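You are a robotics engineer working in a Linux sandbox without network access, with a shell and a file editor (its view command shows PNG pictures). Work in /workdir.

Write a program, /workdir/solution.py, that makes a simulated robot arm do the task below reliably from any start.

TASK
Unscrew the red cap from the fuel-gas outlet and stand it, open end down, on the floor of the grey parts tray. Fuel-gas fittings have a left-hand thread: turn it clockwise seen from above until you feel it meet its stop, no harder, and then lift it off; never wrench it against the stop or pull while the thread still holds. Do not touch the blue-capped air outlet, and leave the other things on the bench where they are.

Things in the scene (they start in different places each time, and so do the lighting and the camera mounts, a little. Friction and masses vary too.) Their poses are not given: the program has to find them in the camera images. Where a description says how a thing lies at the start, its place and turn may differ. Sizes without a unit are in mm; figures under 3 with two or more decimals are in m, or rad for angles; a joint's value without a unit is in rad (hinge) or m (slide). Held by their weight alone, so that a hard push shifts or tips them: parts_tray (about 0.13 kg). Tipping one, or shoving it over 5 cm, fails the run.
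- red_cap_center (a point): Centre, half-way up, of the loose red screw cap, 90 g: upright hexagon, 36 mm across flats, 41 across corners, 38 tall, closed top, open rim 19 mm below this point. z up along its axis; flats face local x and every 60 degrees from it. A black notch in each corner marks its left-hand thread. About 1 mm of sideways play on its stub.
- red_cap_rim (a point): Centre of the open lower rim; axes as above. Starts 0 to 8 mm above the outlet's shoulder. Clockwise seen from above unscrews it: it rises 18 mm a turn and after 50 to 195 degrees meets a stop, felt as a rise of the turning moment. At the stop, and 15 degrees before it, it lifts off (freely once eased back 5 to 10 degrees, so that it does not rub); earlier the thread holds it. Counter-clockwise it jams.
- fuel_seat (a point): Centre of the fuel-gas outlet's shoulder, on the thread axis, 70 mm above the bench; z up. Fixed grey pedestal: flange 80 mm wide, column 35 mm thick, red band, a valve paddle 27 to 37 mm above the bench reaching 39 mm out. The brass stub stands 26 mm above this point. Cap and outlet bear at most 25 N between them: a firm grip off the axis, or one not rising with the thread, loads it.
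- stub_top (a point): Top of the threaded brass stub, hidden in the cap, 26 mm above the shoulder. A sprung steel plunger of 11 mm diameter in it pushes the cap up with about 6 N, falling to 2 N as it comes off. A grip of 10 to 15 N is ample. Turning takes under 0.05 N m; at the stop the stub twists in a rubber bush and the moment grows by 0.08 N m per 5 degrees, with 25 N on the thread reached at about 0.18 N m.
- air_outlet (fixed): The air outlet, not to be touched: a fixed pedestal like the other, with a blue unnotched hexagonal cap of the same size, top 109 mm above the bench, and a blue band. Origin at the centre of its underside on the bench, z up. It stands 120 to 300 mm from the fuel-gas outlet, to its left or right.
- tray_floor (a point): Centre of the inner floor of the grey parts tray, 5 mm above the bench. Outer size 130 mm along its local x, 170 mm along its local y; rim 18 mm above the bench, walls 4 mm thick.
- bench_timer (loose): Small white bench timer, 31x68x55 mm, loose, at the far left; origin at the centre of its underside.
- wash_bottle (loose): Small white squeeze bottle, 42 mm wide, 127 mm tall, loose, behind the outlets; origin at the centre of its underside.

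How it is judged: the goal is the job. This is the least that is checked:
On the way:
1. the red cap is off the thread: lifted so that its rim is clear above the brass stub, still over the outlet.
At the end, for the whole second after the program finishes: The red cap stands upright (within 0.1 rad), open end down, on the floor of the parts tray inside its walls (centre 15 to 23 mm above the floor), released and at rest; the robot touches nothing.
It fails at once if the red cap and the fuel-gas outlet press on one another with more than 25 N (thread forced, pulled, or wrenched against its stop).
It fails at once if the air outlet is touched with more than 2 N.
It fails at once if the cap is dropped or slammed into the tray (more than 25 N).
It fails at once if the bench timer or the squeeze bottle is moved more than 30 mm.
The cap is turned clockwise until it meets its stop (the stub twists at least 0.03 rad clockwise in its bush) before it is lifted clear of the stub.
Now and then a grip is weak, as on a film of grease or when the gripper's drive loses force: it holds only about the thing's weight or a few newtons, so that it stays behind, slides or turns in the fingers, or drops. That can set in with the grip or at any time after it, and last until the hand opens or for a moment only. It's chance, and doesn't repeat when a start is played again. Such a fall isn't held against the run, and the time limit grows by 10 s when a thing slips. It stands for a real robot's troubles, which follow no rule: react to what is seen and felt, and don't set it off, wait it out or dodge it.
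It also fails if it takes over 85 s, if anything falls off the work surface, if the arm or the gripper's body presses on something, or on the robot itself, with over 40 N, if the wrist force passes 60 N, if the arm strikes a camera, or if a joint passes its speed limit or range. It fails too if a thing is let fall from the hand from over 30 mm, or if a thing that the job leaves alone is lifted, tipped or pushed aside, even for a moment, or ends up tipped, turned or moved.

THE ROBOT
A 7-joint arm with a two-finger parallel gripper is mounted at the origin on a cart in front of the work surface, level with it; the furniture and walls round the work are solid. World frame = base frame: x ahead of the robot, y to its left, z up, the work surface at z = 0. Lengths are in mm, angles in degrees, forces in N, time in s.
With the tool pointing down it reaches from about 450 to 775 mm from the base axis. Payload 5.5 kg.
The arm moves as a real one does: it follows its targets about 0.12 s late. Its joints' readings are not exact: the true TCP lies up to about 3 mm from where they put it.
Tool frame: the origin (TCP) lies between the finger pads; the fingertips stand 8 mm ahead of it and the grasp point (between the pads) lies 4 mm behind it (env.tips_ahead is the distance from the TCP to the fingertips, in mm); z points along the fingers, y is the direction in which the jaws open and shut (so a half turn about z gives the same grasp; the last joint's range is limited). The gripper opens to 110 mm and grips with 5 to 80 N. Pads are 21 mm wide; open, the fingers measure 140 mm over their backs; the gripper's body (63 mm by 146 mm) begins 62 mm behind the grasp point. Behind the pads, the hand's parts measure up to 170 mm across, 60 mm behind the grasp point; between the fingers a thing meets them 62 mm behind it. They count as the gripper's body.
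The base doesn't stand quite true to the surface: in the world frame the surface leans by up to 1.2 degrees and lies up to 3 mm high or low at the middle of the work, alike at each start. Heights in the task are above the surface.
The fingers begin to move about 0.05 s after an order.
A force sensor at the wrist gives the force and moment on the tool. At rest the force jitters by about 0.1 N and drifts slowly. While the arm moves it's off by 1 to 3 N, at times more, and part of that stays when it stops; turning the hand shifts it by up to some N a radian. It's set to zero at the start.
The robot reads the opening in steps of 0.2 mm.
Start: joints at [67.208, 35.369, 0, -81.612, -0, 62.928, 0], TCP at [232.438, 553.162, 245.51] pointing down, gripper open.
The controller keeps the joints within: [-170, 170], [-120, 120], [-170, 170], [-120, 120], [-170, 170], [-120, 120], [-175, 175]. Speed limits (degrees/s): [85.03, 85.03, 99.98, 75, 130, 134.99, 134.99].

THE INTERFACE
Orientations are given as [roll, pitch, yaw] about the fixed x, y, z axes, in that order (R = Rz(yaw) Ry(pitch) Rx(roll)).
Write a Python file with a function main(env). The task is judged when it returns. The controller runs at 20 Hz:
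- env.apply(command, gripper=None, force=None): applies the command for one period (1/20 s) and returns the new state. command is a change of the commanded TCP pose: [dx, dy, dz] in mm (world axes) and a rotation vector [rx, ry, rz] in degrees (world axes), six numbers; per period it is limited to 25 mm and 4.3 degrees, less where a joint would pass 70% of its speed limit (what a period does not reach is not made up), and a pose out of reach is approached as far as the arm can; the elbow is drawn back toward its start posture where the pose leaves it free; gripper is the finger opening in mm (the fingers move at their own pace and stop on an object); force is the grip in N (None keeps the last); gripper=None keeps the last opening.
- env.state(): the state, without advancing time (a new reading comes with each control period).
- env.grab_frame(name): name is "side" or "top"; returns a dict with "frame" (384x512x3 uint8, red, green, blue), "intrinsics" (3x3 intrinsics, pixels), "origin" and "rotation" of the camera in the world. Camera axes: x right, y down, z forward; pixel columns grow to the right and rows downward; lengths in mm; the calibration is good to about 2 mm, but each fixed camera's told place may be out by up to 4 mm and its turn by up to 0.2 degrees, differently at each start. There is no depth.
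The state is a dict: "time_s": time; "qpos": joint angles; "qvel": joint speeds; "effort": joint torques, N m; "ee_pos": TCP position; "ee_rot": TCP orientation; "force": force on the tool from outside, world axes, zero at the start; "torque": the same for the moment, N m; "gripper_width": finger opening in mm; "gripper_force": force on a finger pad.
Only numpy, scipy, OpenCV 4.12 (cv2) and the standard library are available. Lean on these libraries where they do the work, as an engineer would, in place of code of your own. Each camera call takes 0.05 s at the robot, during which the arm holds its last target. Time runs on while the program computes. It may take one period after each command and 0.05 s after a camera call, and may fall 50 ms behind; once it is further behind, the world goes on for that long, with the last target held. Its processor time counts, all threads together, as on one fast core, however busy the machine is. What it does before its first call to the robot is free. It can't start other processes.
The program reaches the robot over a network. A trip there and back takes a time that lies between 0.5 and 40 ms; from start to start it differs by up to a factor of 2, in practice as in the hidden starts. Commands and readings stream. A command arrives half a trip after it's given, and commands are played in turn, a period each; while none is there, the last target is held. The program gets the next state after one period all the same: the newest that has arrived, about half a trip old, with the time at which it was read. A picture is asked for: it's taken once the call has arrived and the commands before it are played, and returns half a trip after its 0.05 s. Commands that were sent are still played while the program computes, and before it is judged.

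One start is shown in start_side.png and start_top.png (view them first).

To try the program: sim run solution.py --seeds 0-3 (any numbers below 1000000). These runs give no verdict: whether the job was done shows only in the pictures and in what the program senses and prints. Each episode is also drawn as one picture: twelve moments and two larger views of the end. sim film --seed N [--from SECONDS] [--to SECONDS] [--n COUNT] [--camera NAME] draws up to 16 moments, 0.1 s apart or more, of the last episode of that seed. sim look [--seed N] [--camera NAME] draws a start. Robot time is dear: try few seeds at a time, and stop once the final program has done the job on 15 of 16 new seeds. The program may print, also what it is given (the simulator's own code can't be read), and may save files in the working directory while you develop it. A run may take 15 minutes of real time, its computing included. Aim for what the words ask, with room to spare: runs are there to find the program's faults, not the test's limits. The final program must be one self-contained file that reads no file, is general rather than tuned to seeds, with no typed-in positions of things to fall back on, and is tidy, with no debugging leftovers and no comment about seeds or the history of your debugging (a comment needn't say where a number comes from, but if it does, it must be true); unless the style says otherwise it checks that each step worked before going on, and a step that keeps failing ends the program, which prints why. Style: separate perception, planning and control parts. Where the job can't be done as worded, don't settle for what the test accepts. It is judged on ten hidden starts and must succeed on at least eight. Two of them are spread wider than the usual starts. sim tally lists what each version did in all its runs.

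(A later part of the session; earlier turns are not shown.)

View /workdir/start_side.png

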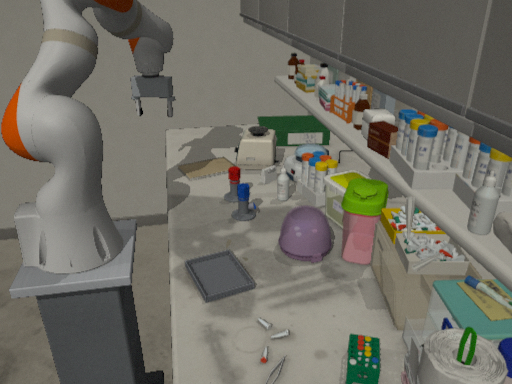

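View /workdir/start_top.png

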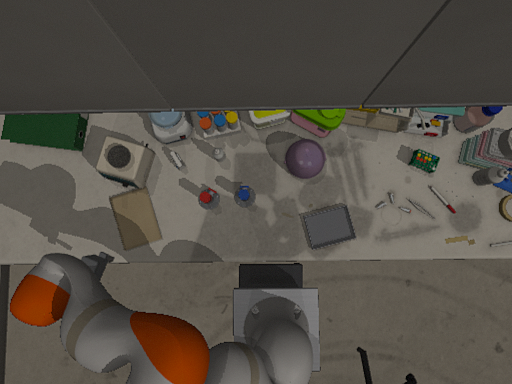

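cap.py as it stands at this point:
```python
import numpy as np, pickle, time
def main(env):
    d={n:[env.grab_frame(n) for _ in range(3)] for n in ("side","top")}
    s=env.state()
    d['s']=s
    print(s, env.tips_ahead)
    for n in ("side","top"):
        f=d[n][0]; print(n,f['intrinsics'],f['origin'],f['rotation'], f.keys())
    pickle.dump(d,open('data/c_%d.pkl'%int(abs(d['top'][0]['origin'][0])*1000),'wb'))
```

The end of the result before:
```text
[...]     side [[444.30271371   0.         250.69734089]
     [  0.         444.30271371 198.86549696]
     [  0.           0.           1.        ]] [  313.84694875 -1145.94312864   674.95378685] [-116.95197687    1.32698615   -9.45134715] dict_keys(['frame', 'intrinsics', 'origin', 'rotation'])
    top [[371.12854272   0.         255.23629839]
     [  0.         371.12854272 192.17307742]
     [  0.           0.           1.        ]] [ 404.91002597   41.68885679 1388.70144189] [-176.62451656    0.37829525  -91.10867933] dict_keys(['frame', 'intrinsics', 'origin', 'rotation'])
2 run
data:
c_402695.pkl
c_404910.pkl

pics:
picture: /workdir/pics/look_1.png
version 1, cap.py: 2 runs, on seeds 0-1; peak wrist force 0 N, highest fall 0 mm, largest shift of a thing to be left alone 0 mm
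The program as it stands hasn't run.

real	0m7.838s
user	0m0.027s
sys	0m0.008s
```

```bash
cd /workdir; sed -i '/print/d;/for n in ("side","top"):$/d' cap.py; cat cap.py; sim run cap.py --seeds 2-15 | grep -c ran; ls -tr data
cat > mont.py <<'E'
import pickle,glob,os,cv2,numpy as np
fs=sorted(glob.glob('data/c_*.pkl'),key=os.path.getmtime)
D=[pickle.load(open(f,'rb')) for f in fs]
for n,(x0,x1,y0,y1) in dict(top=(120,400,110,280),side=(130,350,140,330)).items():
    ims=[cv2.resize(d[n][0]['frame'][y0:y1,x0:x1,::-1],None,fx=1.8,fy=1.8,interpolation=cv2.INTER_CUBIC) for d in D]
    cv2.imwrite(f'pics/m_{n}.png',np.vstack([np.hstack(ims[i:i+4]) for i in range(0,16,4)]))
d=D[0]
print(np.std(d['top'][0]['frame'].astype(float)-d['top'][1]['frame']))
E
python3 mont.py
```

View /workdir/pics/m_top.png

View /workdir/pics/m_side.png

```text
import numpy as np, pickle, time
def main(env):
    d={n:[env.grab_frame(n) for _ in range(3)] for n in ("side","top")}
    s=env.state()
    d['s']=s
    pickle.dump(d,open('data/c_%d.pkl'%int(abs(d['top'][0]['origin'][0])*1000),'wb'))
14
c_402695.pkl
c_404910.pkl
c_389744.pkl
c_405171.pkl
c_380800.pkl
c_406659.pkl
c_389456.pkl
c_406688.pkl
c_377088.pkl
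c_379597.pkl
c_393296.pkl
c_382456.pkl
c_386473.pkl
c_404325.pkl
c_380485.pkl
c_382840.pkl
1.7764812085726227
```

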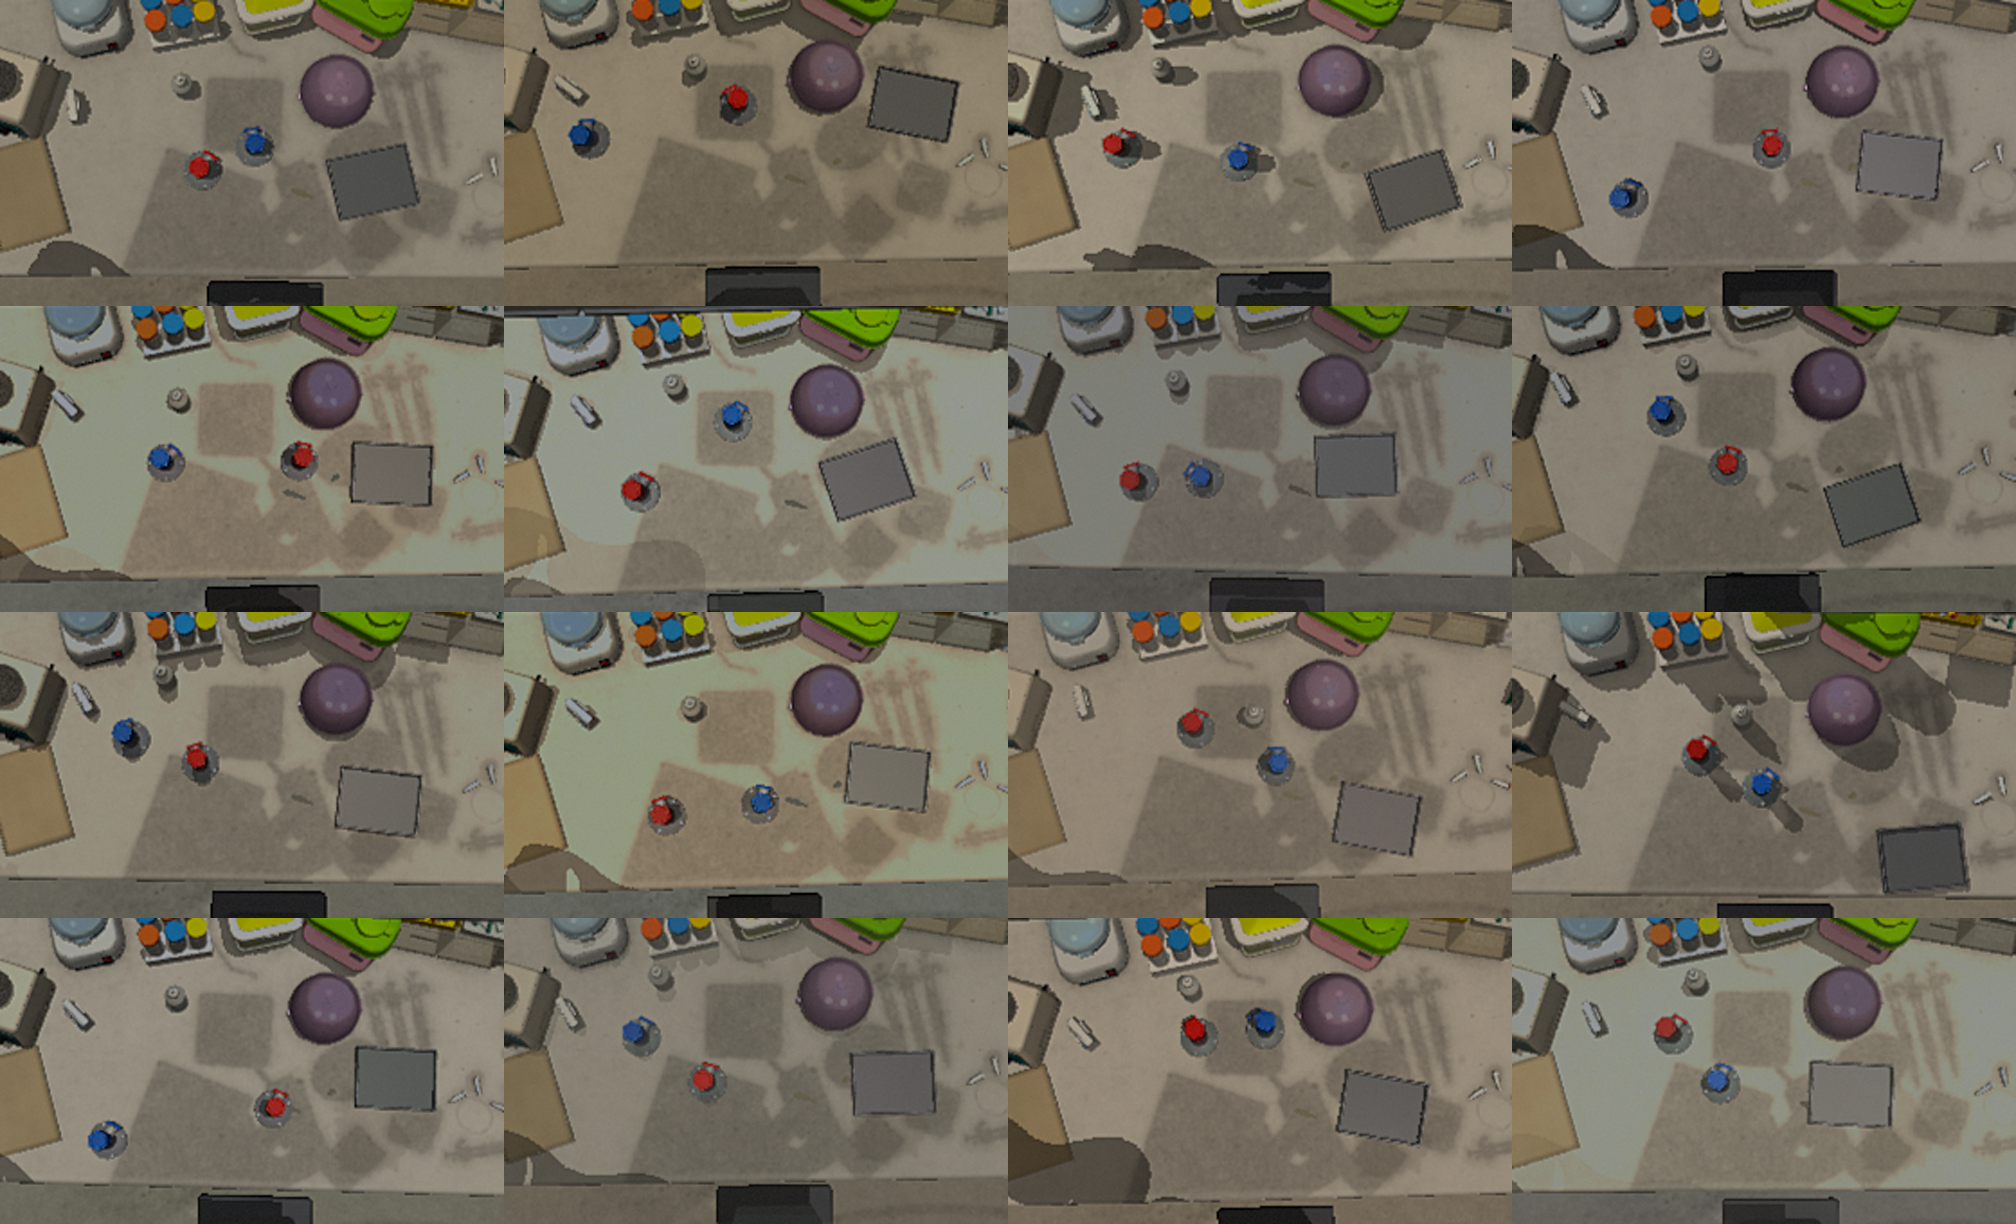

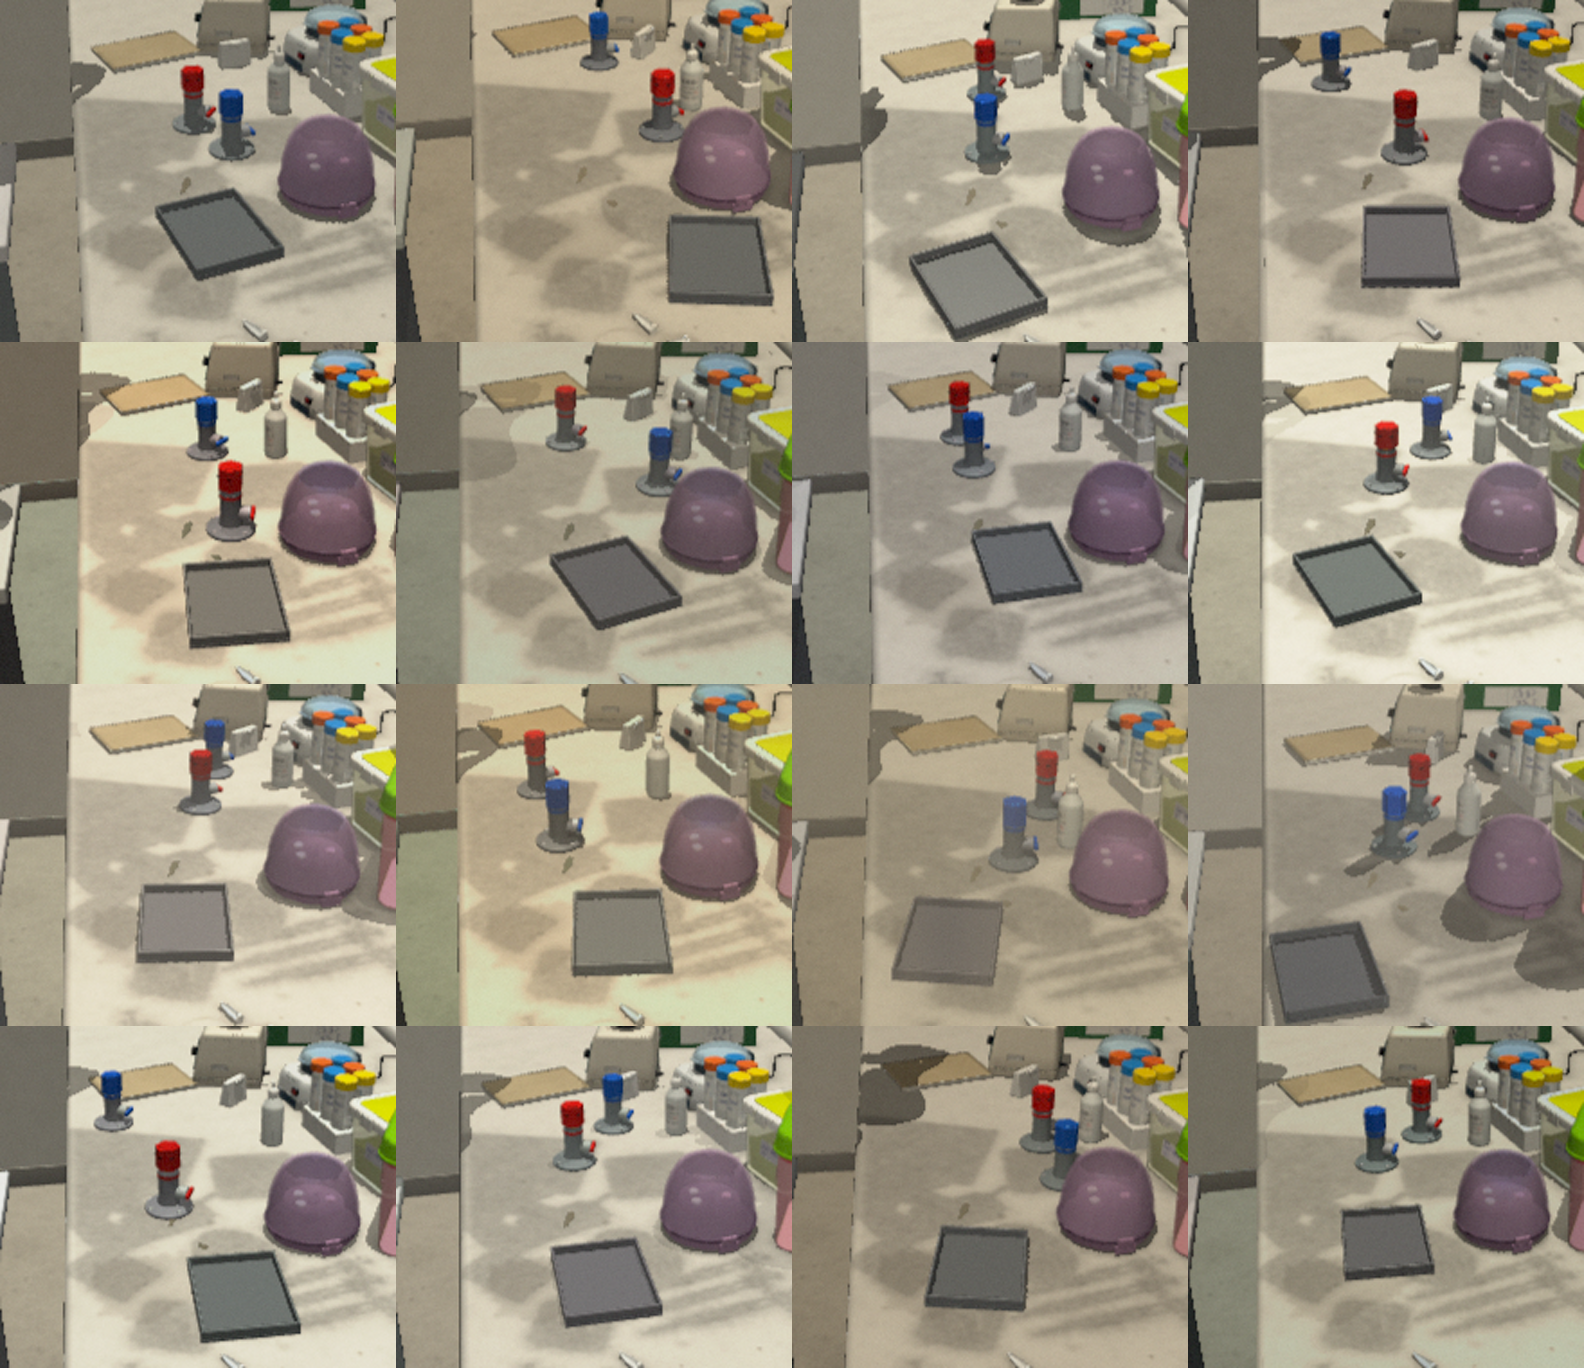

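```bash
cd /workdir; cat > zoom.py <<'E'
import pickle,glob,os,cv2,numpy as np
from scipy.spatial.transform import Rotation as Ro
fs=sorted(glob.glob('data/c_*.pkl'),key=os.path.getmtime)
D=[pickle.load(open(f,'rb')) for f in fs]
def proj(f,P):
    R=Ro.from_euler('xyz',f['rotation'],degrees=True).as_matrix()
    p=(np.asarray(P)-f['origin'])@R@f['intrinsics'].T
    return p[...,:2]/p[...,2:]
def back(f,uv,z):
    R=Ro.from_euler('xyz',f['rotation'],degrees=True).as_matrix()
    d=R@np.linalg.inv(f['intrinsics'])@np.r_[uv,1]
    return f['origin']+d*(z-f['origin'][2])/d[2]
T=[];S=[]
for d in D:
    f=d['top'][0]; im=f['frame'].astype(float)
    m=((im[...,0]>2*im[...,1])&(im[...,0]>2*im[...,2])&(im[...,0]>60)).astype(np.uint8); m[:150]=0;m[250:]=0;m[:,:150]=0;m[:,330:]=0
    n,l,st,c=cv2.connectedComponentsWithStats(m); i=1+st[1:,4].argmax()
    P=back(f,c[i],108); print(P.round())
    for L,n in((T,'top'),(S,'side')):
        u,v=proj(d[n][0],P-[0,0,20]).round().astype(int)
        L.append(cv2.resize(d[n][0]['frame'][v-15:v+15,u-15:u+15,::-1],None,fx=8,fy=8,interpolation=cv2.INTER_NEAREST))
A=T+S
cv2.imwrite('pics/z.png',cv2.convertScaleAbs(np.vstack([np.hstack(A[i:i+8]) for i in range(0,32,8)]),alpha=1.4))
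E
python3 zoom.py
```

View /workdir/pics/z.png

```text
[474. 155. 108.]
[581.  69. 108.]
[512. 331. 108.]
[499.  25. 108.]
[497. -63. 108.]
[456. 271. 108.]
[440. 284. 108.]
[472.  89. 108.]
[505. 164. 108.]
[403. 219. 108.]
[575. 149. 108.]
[535. 173. 108.]
[422. -15. 108.]
[462. 148. 108.]
[588. 169. 108.]
[575. 237. 108.]
```

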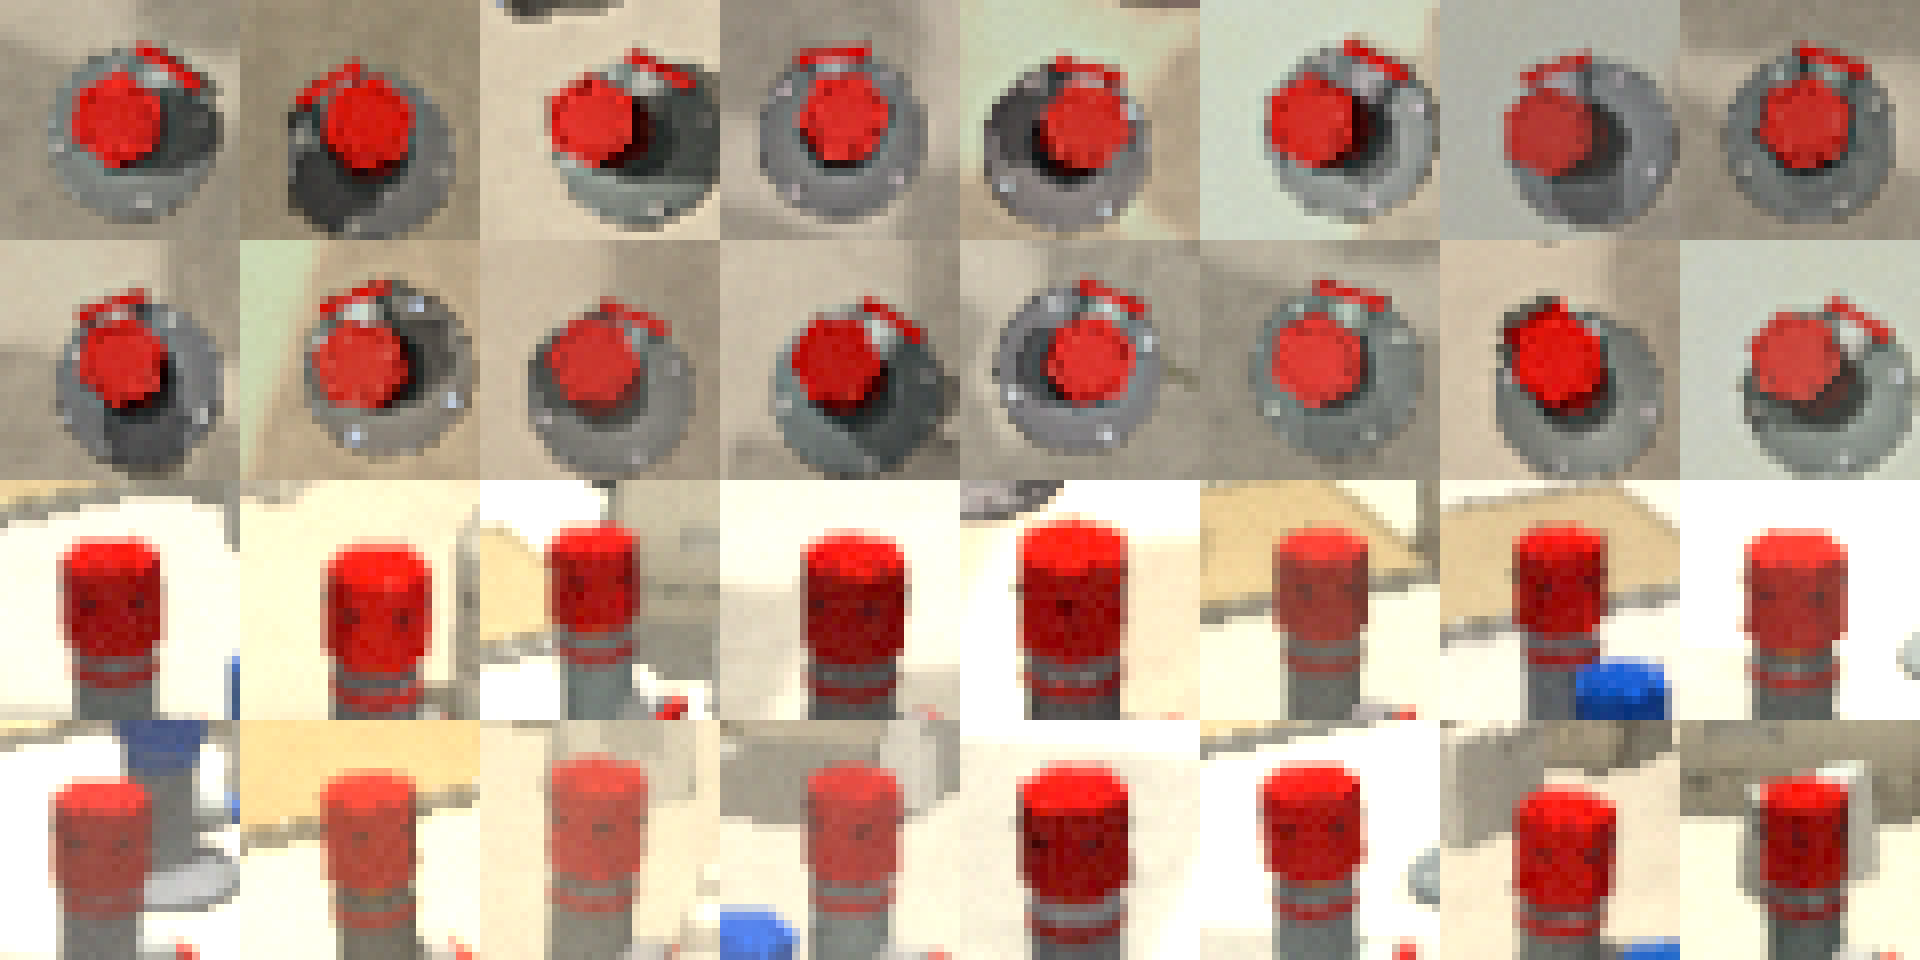

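```bash
cd /workdir; cat > p_head.py <<'E'
"""Unscrew the red left-hand cap from the fuel-gas outlet and stand it in the parts tray.

Units are mm, degrees, N, N m and s. The file has four parts: perception (pictures to
poses), planning (poses to hand poses), control (moving and feeling), and the job itself.
"""
from dataclasses import dataclass

import cv2
import numpy as np
from scipy.optimize import least_squares
from scipy.spatial.transform import Rotation

CAP_FLATS = 36.0
CAP_RADIUS = 20.6
CAP_HEIGHT = 38.0
SHOULDER_HEIGHT = 70.0
STUB_HEIGHT = 26.0
THREAD_RISE = 18.0 / 360.0
TRAY_SIZE = np.array([130.0, 170.0])
TRAY_RIM = 18.0
TRAY_FLOOR = 5.0
PERIOD = 0.05
UP = np.array([0.0, 0.0, 1.0])


class StepFailed(Exception):
    """A step that cannot be put right; the message says why."""


def wrap(angle, period=360.0):
    return (angle + period / 2) % period - period / 2


def heading(angle):
    """Horizontal unit vectors at the given angles from the x axis."""
    a = np.radians(angle)
    return np.stack([np.cos(a), np.sin(a), np.zeros_like(a)], axis=-1)


E
cat > p_perc.py <<'E'
# ------------------------------------------------------------------ perception

class View:
    """A picture (the mean of a few frames) with its camera's geometry."""

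    def __init__(self, shots):
        self.image = np.mean([s["frame"] for s in shots], axis=0, dtype=np.float32)
        self.intrinsics = np.asarray(shots[0]["intrinsics"], float)
        self.origin = np.asarray(shots[0]["origin"], float)
        self.axes = Rotation.from_euler("xyz", shots[0]["rotation"], degrees=True).as_matrix()

    def project(self, points):
        p = (np.asarray(points) - self.origin) @ self.axes @ self.intrinsics.T
        return p[..., :2] / p[..., 2:]

    def on_plane(self, pixels, z):
        """Where the rays through the pixels meet the level plane at height z."""
        pixels = np.asarray(pixels, float)
        rays = np.concatenate([pixels, np.ones_like(pixels[..., :1])], axis=-1)
        rays = rays @ np.linalg.inv(self.intrinsics).T @ self.axes.T
        return self.origin + rays * (z - self.origin[2]) / rays[..., 2:]

    def sample(self, pixels):
        pixels = np.asarray(pixels, np.float32)
        grid = pixels.reshape(-1, pixels.shape[-2], 2)
        colours = cv2.remap(self.image, grid, None, cv2.INTER_LINEAR,
                            borderMode=cv2.BORDER_REPLICATE)
        return colours.reshape(pixels.shape[:-1] + (3,))

    def red_mask(self):
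        r, g, b = cv2.split(self.image)
        other = np.maximum(g, b)
        return (r > 1.6 * other) & (r > other + 25) & (g - b < 0.17 * (r - b))

    def red_blobs(self):
        """Centres of the red patches that are about as big as the cap."""
        disc = cv2.getStructuringElement(cv2.MORPH_ELLIPSE, (5, 5))
        mask = cv2.morphologyEx(self.red_mask().astype(np.uint8), cv2.MORPH_OPEN, disc)
        _, _, stats, centres = cv2.connectedComponentsWithStats(mask)
        return [c for s, c in zip(stats[1:], centres[1:]) if 40 < s[cv2.CC_STAT_AREA] < 900]

    def patch(self, point, radius):
        """The pixels within radius (mm) of a point's image, and their redness."""
        centre = self.project(point)
        reach = radius * self.intrinsics[0, 0] / ((point - self.origin) @ self.axes[:, 2])
        span = np.arange(-int(reach) - 1, int(reach) + 2)
        pixels = np.stack(np.meshgrid(span, span), axis=-1).reshape(-1, 2) + centre.round()
        pixels = pixels[np.linalg.norm(pixels - centre, axis=1) < reach]
        return pixels, self.sample(pixels) @ [1.0, -0.5, -0.5]


@dataclass
class Cap:
    centre: np.ndarray
    yaw: float
    misfit: float = 0.0


@dataclass
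class Tray:
    centre: np.ndarray
    yaw: float

    def local(self, point):
        return heading(self.yaw + np.array([0.0, 90.0])) @ (point - self.centre)

    def corners(self, z):
        signs = np.array([[1, 1], [-1, 1], [-1, -1], [1, -1]])
        offsets = (signs * TRAY_SIZE / 2) @ heading(self.yaw + np.array([0.0, 90.0]))
        return offsets + [self.centre[0], self.centre[1], z]


def outline(points):
    """Corners of the convex hull of image points, and its edges' outward normals."""
    hull = points[cv2.convexHull(points.astype(np.float32), returnPoints=False)[:, 0]]
    edges = np.roll(hull, -1, axis=0) - hull
    normals = edges[:, ::-1] * [1, -1] / (np.linalg.norm(edges, axis=1, keepdims=True) + 1e-9)
    return hull, normals


def coverage(pixels, points):
    """The share of each pixel that the convex hull of the points covers."""
    hull, normals = outline(points)
    outside = (pixels @ normals.T - (hull * normals).sum(axis=1)).max(axis=1)
    return 0.5 - 0.5 * np.tanh(2.0 * outside)


def upright_cap_residual(view, patch, centre, yaw):
    """Redness that a drawing of the upright cap leaves unexplained, its shades being free."""
    pixels, redness = patch
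    spokes = heading(yaw + 30.0 + 60.0 * np.arange(6))
    ring = centre + CAP_RADIUS * spokes
    top = view.project(ring + UP * CAP_HEIGHT / 2)
    rim = view.project(ring - UP * CAP_HEIGHT / 2)
    lid = coverage(pixels, top)
    flanks = coverage(pixels, np.vstack([top, rim])) - lid
    sight = (view.origin - centre) / np.linalg.norm(view.origin - centre)
    for notch in view.project(ring[spokes @ sight > 0.35]):
        flanks = flanks * (1 - 0.45 * np.exp(-((pixels - notch) ** 2).sum(axis=1)))
    basis = np.stack([lid, flanks, np.ones_like(lid)], axis=1)
    shades = np.linalg.solve(basis.T @ basis + 0.1 * np.eye(3), basis.T @ redness)
    return (basis @ shades - redness) / redness.max()


def fit_upright_cap(top, side, guess):
    """Fit the cap to both pictures, each with a shift of its own for calibration error."""
    top_guess, side_guess = guess
    patches = top.patch(top_guess, 30.0), side.patch(side_guess, 36.0)
    across = np.cross(side_guess - side.origin, UP)
    across /= np.linalg.norm(across)

    def centres(p):
        return top_guess + [p[0], p[1], 0.0], side_guess + p[2] * across + p[3] * UP

    def residual(p):
        return np.concatenate([upright_cap_residual(view, patch, centre, p[4])
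                               for view, patch, centre in zip((top, side), patches, centres(p))])

    fits = [least_squares(residual, [0, 0, 0, 0, yaw], loss="cauchy", f_scale=0.12,
                          x_scale=[1, 1, 1, 1, 5], ftol=1e-4, max_nfev=25)
            for yaw in (10.0, 30.0, 50.0)]
    best = min(fits, key=lambda fit: fit.cost)
    in_top, in_side = centres(best.x)
    centre, _ = triangulate(top, top.project(in_top), side, side.project(in_side))
    return Cap(centre, wrap(best.x[4], 60.0), best.cost / len(best.fun))


def triangulate(view_a, pixel_a, view_b, pixel_b):
    """The midpoint of two rays' closest approach, and the nearest point on each ray."""
    a = view_a.on_plane(pixel_a, 0.0) - view_a.origin
    b = view_b.on_plane(pixel_b, 0.0) - view_b.origin
    s, t = np.linalg.lstsq(np.stack([a, -b], axis=1), view_b.origin - view_a.origin, rcond=None)[0]
    nearest = view_a.origin + s * a, view_b.origin + t * b
    return np.mean(nearest, axis=0), nearest


def match_red_blobs(top, side, height, tolerance):
    """The best red thing within reach that both cameras see near a height, or None."""
    found = []
    for in_top in top.red_blobs():
        for in_side in side.red_blobs():
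            point, nearest = triangulate(top, in_top, side, in_side)
            gap = np.linalg.norm(nearest[0] - nearest[1])
            off = abs(point[2] - height)
            if gap < 22 and off < tolerance and 300 < np.hypot(*point[:2]) < 820:
                found.append((gap + off, nearest))
    return min(found, key=lambda f: f[0])[1] if found else None


def find_cap_on_outlet(top, side):
    guess = match_red_blobs(top, side, SHOULDER_HEIGHT + CAP_HEIGHT / 2 + 15.0, 38.0)
    return None if guess is None else fit_upright_cap(top, side, guess)


def rim_candidates(top):
    """Tray-sized rectangles in the top picture whose four sides are all dark rims."""
    cell = 3.0
    xs, ys = np.arange(200.0, 880.0, cell), np.arange(-750.0, 750.0, cell)
    plane = np.stack(np.meshgrid(xs, ys, [TRAY_RIM]), axis=-1)[:, :, 0]
    light = np.log(top.sample(top.project(plane)).mean(axis=2) + 5.0)
    reach = np.hypot(plane[..., 0], plane[..., 1])
    in_reach = (reach > 350) & (reach < 820) & (plane[..., 0] > 290)

    def shifted(image, offset):
        matrix = np.array([[1, 0, -offset[0] / cell], [0, 1, -offset[1] / cell]])
        return cv2.warpAffine(image, matrix, image.shape[::-1], borderMode=cv2.BORDER_REPLICATE)

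    found = []
    for yaw in np.arange(-90.0, 90.0, 3.0):
        sides = []
        for k in range(4):
            outward, along = heading(yaw + 90.0 * k), heading(yaw + 90.0 * k + 90.0)
            step = np.clip(shifted(light, 7.0 * outward) - light, -0.1, 0.4)
            stations = np.linspace(-0.42, 0.42, 7) * TRAY_SIZE[1 - k % 2]
            middle = outward * (TRAY_SIZE[k % 2] / 2 - 2.5)
            padded = cv2.copyMakeBorder(step, 40, 40, 40, 40, cv2.BORDER_CONSTANT)
            offsets = np.rint((middle + stations[:, None] * along) / cell).astype(int) + 40
            sides.append(sum(padded[j:j + len(ys), i:i + len(xs)] for i, j, _ in offsets) / 7)
        score = (np.min(sides, axis=0) + np.mean(sides, axis=0)) / 2 * in_reach
        best = np.unravel_index(score.argmax(), score.shape)
        found.append((score[best], Tray(plane[best] + UP * (TRAY_FLOOR - TRAY_RIM), yaw)))
    return found


def silhouette_contrast(side, tray):
    """How much darker than its surroundings the tray's outline is in the side picture."""
    hull, normals = outline(side.project(np.vstack([tray.corners(0.0), tray.corners(TRAY_RIM)])))
    edges = np.roll(hull, -1, axis=0) - hull
    points = hull + np.linspace(0.1, 0.9, 9)[:, None, None] * edges
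    inner = np.min([side.sample(points - d * normals).mean(axis=2) for d in range(-2, 6)], axis=0)
    outer = side.sample(points + 5 * normals).mean(axis=2)
    step = np.clip(np.log((outer + 5) / (inner + 5)), -0.1, 0.4)
    return np.average(step.mean(axis=0), weights=np.linalg.norm(edges, axis=1))


def floor_blemish(top, tray):
    """How far the inside of a would-be tray is from an even grey."""
    spokes = tray.corners(TRAY_FLOOR) - tray.centre
    colours = top.sample(top.project(tray.centre + np.linspace(0.1, 0.7, 6)[:, None, None] * spokes))
    colours = np.log(colours.reshape(-1, 3) + 5)
    typical = np.median(colours, axis=0)
    return max(np.ptp(typical) - 0.25, 0.0) + np.median(np.abs(colours - typical))


def find_tray(top, side):
    rated = [(score + silhouette_contrast(side, tray) - floor_blemish(top, tray), tray)
             for score, tray in rim_candidates(top)]
    score, tray = max(rated, key=lambda r: r[0])
    return tray if score > 0.45 else None


E
cat > tp.py <<'E'
exec(open('p_head.py').read()+open('p_perc.py').read())
import pickle,glob,os,time
fs=sorted(glob.glob('data/c_*.pkl'),key=os.path.getmtime)
ims=[];Z=[]
for i,f in enumerate(fs):
    d=pickle.load(open(f,'rb')); top,side=View(d['top']),View(d['side'])
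    t=time.process_time(); c=find_cap_on_outlet(top,side); t1=time.process_time(); tr=find_tray(top,side); t2=time.process_time()
    r=sorted([(s+silhouette_contrast(side,x)-floor_blemish(top,x),s,x) for s,x in rim_candidates(top)],key=lambda a:-a[0])
    oth=[a for a in r if np.linalg.norm(a[2].centre-r[0][2].centre)>40]
    g=match_red_blobs(top,side,100,38); ys=[]
    for v,gg,rad in((top,g[0],30),(side,g[1],36)):
        pa=v.patch(gg,rad)
        ff=min([least_squares(lambda p:upright_cap_residual(v,pa,gg+v.axes[:,:2]@p[:2],p[2]),[0,0,y],loss='cauchy',f_scale=.12) for y in(10,30,50)],key=lambda f:f.cost); ys.append(wrap(ff.x[2],60))
    print(i,c.centre.round(1),'yaw %.1f'%c.yaw,np.round(ys,1),'mis %.4f gap %.1f'%(c.misfit,np.linalg.norm(g[0]-g[1])),tr.centre,tr.yaw,'%.2f %.2f other %.2f'%(r[0][0],r[0][1],oth[0][0]),oth[0][2].centre,'t %.2f %.2f'%(t1-t,t2-t1))
    im=cv2.resize(top.image.astype(np.uint8)[...,::-1],None,fx=2,fy=2)
    cv2.polylines(im,[(top.project(tr.corners(18))*2+.5).round().astype(np.int32)],True,(0,255,0))
    ims.append(im[240:540,360:800])
cv2.imwrite('pics/t.png',np.vstack([np.hstack(ims[i:i+4]) for i in range(0,16,4)]))
E
python3 tp.py
```

View /workdir/pics/t.png

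```text
0 [472.8 155.6  91.6] yaw 24.1 [ 23.1 -17. ] mis 0.0016 gap 3.9 [ 452. -195.    5.] 12.0 0.70 0.31 other 0.31 [614. 498.   5.] t 0.08 0.30
1 [583.2  66.2  87.8] yaw 13.3 [14.5  8.6] mis 0.0028 gap 5.5 [ 572. -291.    5.] -12.0 0.58 0.38 other 0.31 [551. 447.   5.] t 0.10 0.30
2 [508.5 328.9 101.3] yaw -28.5 [-29.5 -22.5] mis 0.0021 gap 3.4 [ 404. -276.    5.] 15.0 0.74 0.35 other 0.35 [593. 459.   5.] t 0.07 0.32
3 [500.3  25.2  90.4] yaw 1.1 [ 4.  -4.6] mis 0.0021 gap 1.2 [ 461. -240.    5.] -9.0 0.62 0.23 other 0.23 [ 650. -132.    5.] t 0.06 0.34
4 [494.  -63.3  93. ] yaw -10.7 [-12.   -9.7] mis 0.0021 gap 1.5 [ 464. -252.    5.] -3.0 0.69 0.30 other 0.31 [ 647. -132.    5.] t 0.06 0.32
5 [457.  269.8  96. ] yaw 29.5 [ 29.4 -12.7] mis 0.0019 gap 1.9 [ 464. -195.    5.] 18.0 0.71 0.32 other 0.31 [ 647. -129.    5.] t 0.07 0.31
6 [437.6 284.   99.2] yaw -22.7 [-23.8 -10.5] mis 0.0026 gap 2.9 [ 479. -168.    5.] 3.0 0.75 0.35 other 0.33 [ 659. -126.    5.] t 0.09 0.34
7 [470.8  89.7  94.6] yaw 16.4 [18.1 14. ] mis 0.0015 gap 3.0 [ 389. -201.    5.] 18.0 0.75 0.37 other 0.32 [ 647. -129.    5.] t 0.08 0.33
8 [500.1 164.2  89.5] yaw 19.5 [20.3 15.6] mis 0.0027 gap 8.9 [ 425. -204.    5.] -6.0 0.74 0.36 other 0.34 [ 653. -129.    5.] t 0.08 0.32
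9 [404.6 218.8  95.1] yaw -10.8 [-11.  -10.1] mis 0.0024 gap 3.2 [ 470. -240.    5.] -9.0 0.67 0.30 other 0.32 [584. 456.   5.] t 0.05 0.32
10 [572.6 151.8  96.6] yaw -6.0 [-4.7 -6.7] mis 0.0021 gap 3.6 [ 371. -222.    5.] -15.0 0.62 0.26 other 0.26 [305. 627.   5.] t 0.06 0.33
11 [537.  172.2  97.1] yaw -3.5 [-1.5 -7.5] mis 0.0021 gap 4.7 [ 329. -276.    5.] 6.0 0.67 0.29 other 0.37 [557. 468.   5.] t 0.06 0.32
12 [420.2 -15.5  92.4] yaw 10.8 [13.2  4. ] mis 0.0014 gap 3.6 [ 491. -267.    5.] -3.0 0.73 0.34 other 0.35 [572. 468.   5.] t 0.07 0.32
13 [460.3 148.3  97.3] yaw 22.9 [22.9  8.5] mis 0.0015 gap 3.2 [ 452. -234.    5.] 0.0 0.64 0.25 other 0.29 [623. 510.   5.] t 0.07 0.32
14 [589.7 170.5  86. ] yaw -27.7 [ 26.9 -23.2] mis 0.0024 gap 1.6 [ 431. -204.    5.] -12.0 0.65 0.27 other 0.42 [353. 642.   5.] t 0.09 0.33
15 [574.8 236.8  91. ] yaw -12.7 [-13.8 -10.6] mis 0.0018 gap 1.9 [ 446. -126.    5.] -3.0 0.66 0.27 other 0.32 [584. 471.   5.] t 0.06 0.32
```

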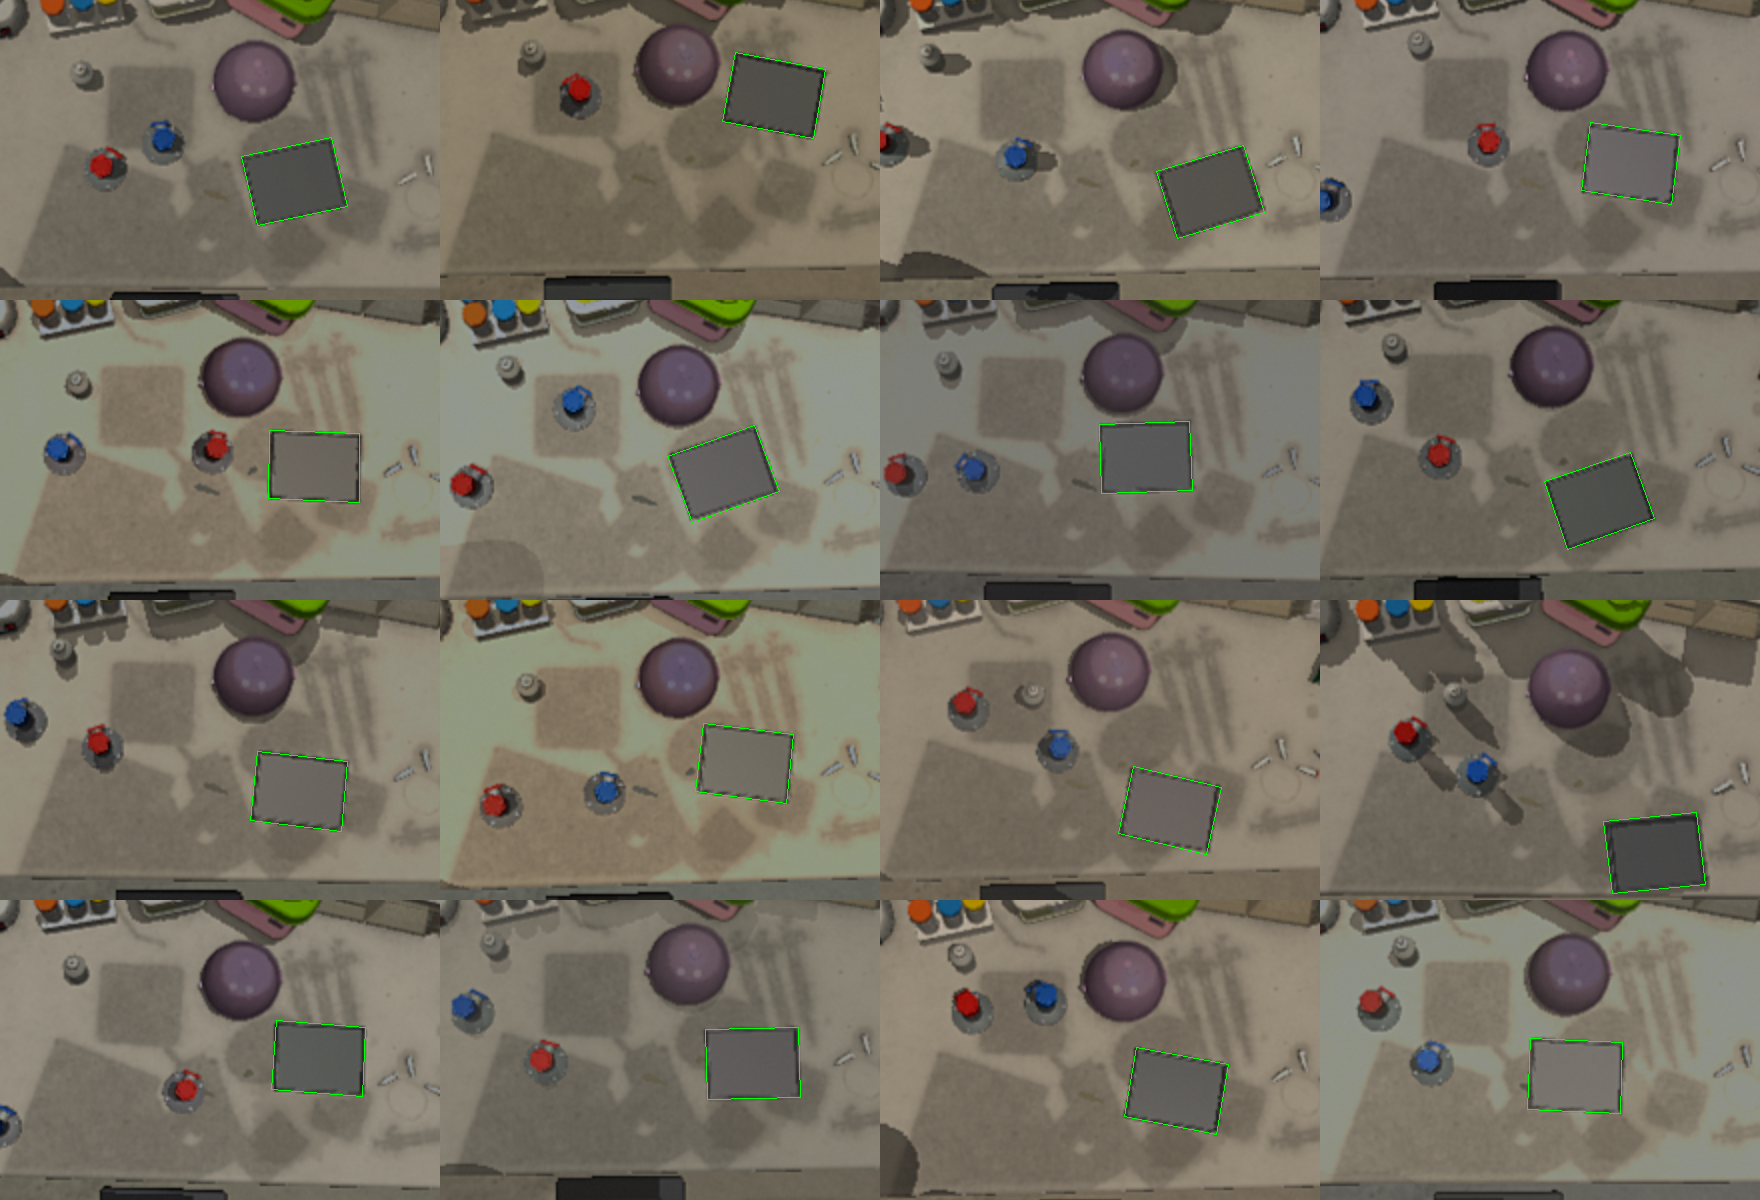

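```bash
cd /workdir; cat > p_log.py <<'E'

import pickle as _pk
_main=main
class _Log:
    def __init__(s,e): s.e=e; s.L=[]; s.F=[]; s.tips_ahead=e.tips_ahead
    def state(s): return s.e.state()
    def grab_frame(s,n):
        f=s.e.grab_frame(n); s.F.append((n,s.e.state(),f)); return f
    def apply(s,c,gripper=None,force=None):
        st=s.e.apply(c,gripper=gripper,force=force); s.L.append((np.array(c,float),gripper,force,st)); return st
def main(env):
    e=_Log(env)
    try: _main(e)
    finally:
        k=int(abs([f for n,_,f in e.F if n=='top'][0]['origin'][0])*1000); print('log',k)
        _pk.dump((e.L,e.F),open('data/l_%d.pkl'%k,'wb'))
E
cat > e1.py <<'E'
class Arm:
    def __init__(s,env):
        s.env=env; s.s=env.state(); s.sync()
    def sync(s):
        s.p=np.array(s.s['ee_pos']); s.R=Rotation.from_euler('xyz',s.s['ee_rot'],degrees=True)
    def step(s,d=(0,0,0),r=(0,0,0),g=None,f=None):
        s.p=s.p+d; s.R=Rotation.from_rotvec(r,degrees=True)*s.R
        s.s=s.env.apply(np.r_[d,r],gripper=g,force=f)
    def wait(s,n):
        W=[]
        for _ in range(n): s.step(); W.append(s.w())
        return np.mean(W[n//2:],axis=0)
    def w(s): return np.r_[s.s['force'],s.s['torque']]
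    def move(s,p,yaw,v=200,g=None):
        for _ in range(3):
            d=p-s.p; r=(Rotation.from_euler('xyz',[180,0,yaw],degrees=True)*s.R.inv()).as_rotvec(degrees=True)
            if np.linalg.norm(d)<.3 and np.linalg.norm(r)<.3: break
            n=int(max(np.linalg.norm(d)/v,np.linalg.norm(r)/50,.3)/.05)
            for k in np.diff(.5-.5*np.cos(np.linspace(0,np.pi,n+1))): s.step(d*k,r*k,g)
            s.wait(6); s.sync(); print('err',(p-s.p).round(2),s.s['time_s'])
def main(env):
    top,side=[View([env.grab_frame(n) for _ in range(3)]) for n in('top','side')]
    c=find_cap_on_outlet(top,side); print(c)
    a=Arm(env); az=np.degrees(np.arctan2(c.centre[1],c.centre[0]))
    want=az-180+100; yaw=want+wrap(c.yaw+90-want,60)
    p=c.centre.copy()
    a.move(p+UP*110,yaw-60,g=64); 
    for y in(yaw-60,yaw):
        a.move(p,y,v=100); b=a.wait(8); jaw=heading(y+90); g=56
        for i in range(60):
            F=a.w()-b; f=F[:3]@jaw; g=max(g-.7,28)
            a.step(jaw*np.clip(.03*f,-.3,.3),g=g,f=5)
        print('probe',a.p-p,a.s['ee_pos']-p,a.s['gripper_width'],a.w()-b,a.s['qpos']); p=a.p.copy()
        if y!=yaw: a.step(g=60); a.wait(8)
    a.step(g=20,f=12); a.wait(8)
    for i in range(260):
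        F=a.w()-b
        if F[5]>.08 or np.linalg.norm(F[:3])>14: break
        d=np.clip(.01*F[:3],-.1,.1); d[2]=.8*THREAD_RISE+.005*F[2]
        a.step(d,(0,0,-.8))
    print('turned',i*.8,F); a.wait(10)
    for i in range(16): a.step((0,0,-.8*THREAD_RISE*0),(0,0,.8))
    a.wait(10)
    for i in range(80):
        F=a.w()-b
        if np.linalg.norm(F[:3])>12: break
        a.step((.01*F[0],.01*F[1],.1 if i<20 else .6))
    a.wait(10)
    for i in range(100): a.step(r=(0,0,1))
    a.wait(10)
    for i in range(100): a.step(r=(0,0,-1))
    a.wait(10)
E
cat > pl.py <<'E'
import pickle,sys,numpy as np,cv2
def plot(k,t0=0,t1=999):
    L,F=pickle.load(open(f'data/l_{k}.pkl','rb'))
    L=[l for l in L if t0<=l[3]['time_s']<=t1]
    g=lambda n:np.array([l[3][n] for l in L]); t=g('time_s'); P=g('ee_pos'); 
    rows=[('F',g('force')),('Tz',g('torque')[:,2:]),('Txy',g('torque')[:,:2]),('width',np.clip(g('gripper_width'),33,46)[:,None]),('gf',g('gripper_force')[:,None]),('xyz',np.clip(P-np.median(P,axis=0),-8,8)),('q7',g('qpos')[:,6:])]
    W,H=1800,170; im=np.full((H*len(rows),W,3),255,np.uint8); X=lambda a:70+(a-t[0])/(t[-1]-t[0])*(W-80)
    for s in range(int(t[0])+1,int(t[-1])+1):
        cv2.line(im,(int(X(s)),0),(int(X(s)),len(im)),(230,)*3); cv2.putText(im,str(s),(int(X(s)),len(im)-3),0,.4,(0,0,0))
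    for i,(n,A) in enumerate(rows):
        lo,hi=A.min(),A.max()+1e-9; Y=lambda a:i*H+H-12-(a-lo)/(hi-lo)*(H-24)
        for v in np.linspace(lo,hi,5): cv2.line(im,(70,int(Y(v))),(W,int(Y(v))),(225,)*3); cv2.putText(im,'%.3g'%v,(2,int(Y(v))+4),0,.42,(0,0,0))
        if lo<0<hi: cv2.line(im,(70,int(Y(0))),(W,int(Y(0))),(120,)*3)
        cv2.putText(im,n,(80,i*H+25),0,.6,(0,0,0))
        for j in range(A.shape[1]): cv2.polylines(im,[np.c_[X(t),Y(A[:,j])].astype(np.int32)],False,[(0,0,220),(0,160,0),(220,0,0)][j],1,cv2.LINE_AA)
    cv2.imwrite(f'pics/p_{k}.png',im)
plot(sys.argv[1],*map(float,sys.argv[2:]))
E
cat p_head.py p_perc.py e1.py p_log.py > x.py; sim run x.py --seeds 0; python3 pl.py 402695
```

View /workdir/pics/p_402695.png

```text
seed 0: ran (34.24 s, 0.07 s of it while the program computed)
  peaks (forces smoothed over 0.04 s; joint_speed as a share of its limit): {'wrist_N': 21.8, 'joint_speed': 0.48}
  printed:
    Cap(centre=array([472.8118973 , 155.60718793,  91.54977426]), yaw=np.float64(24.08614094224866), misfit=np.float64(0.0015795323599409768))
    err [ 0.01 -0.02 -0.  ] 3.075
    err [ 0.    0.02 -0.02] 4.475
    probe [ 0.24925199 -0.20744643  0.01640611] [ 0.30144745 -0.18552483  0.02703606] 36.058 [ 2.07889866e-01  3.07111637e-01  9.47230120e-01  3.57739012e-02
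     -1.89008593e-02  8.91740045e-04] [  19.20886834   38.39672776   -1.32047602 -105.2504826     1.38397564
       36.36328497  -37.0277645 ]
    err [-0.01 -0.    0.02] 9.775
    probe [ 0.47598556  0.21134816 -0.01893887] [ 0.46052544  0.22777385 -0.01304759] 36.058 [-0.13698382  0.3054074   0.28390788  0.03128574  0.06139896 -0.01149156] [  14.99033721   38.5039763     4.13472506 -105.16661522   -4.32435798
       36.48038312  -92.37911684]
    turned 90.4 [-0.04841128 -2.6367328  -0.73924728 -0.46794984  0.89787906  0.08455998]
    log 402695
seed 0 drawn, picture: /workdir/pics/film_17_0.png
1 run
```

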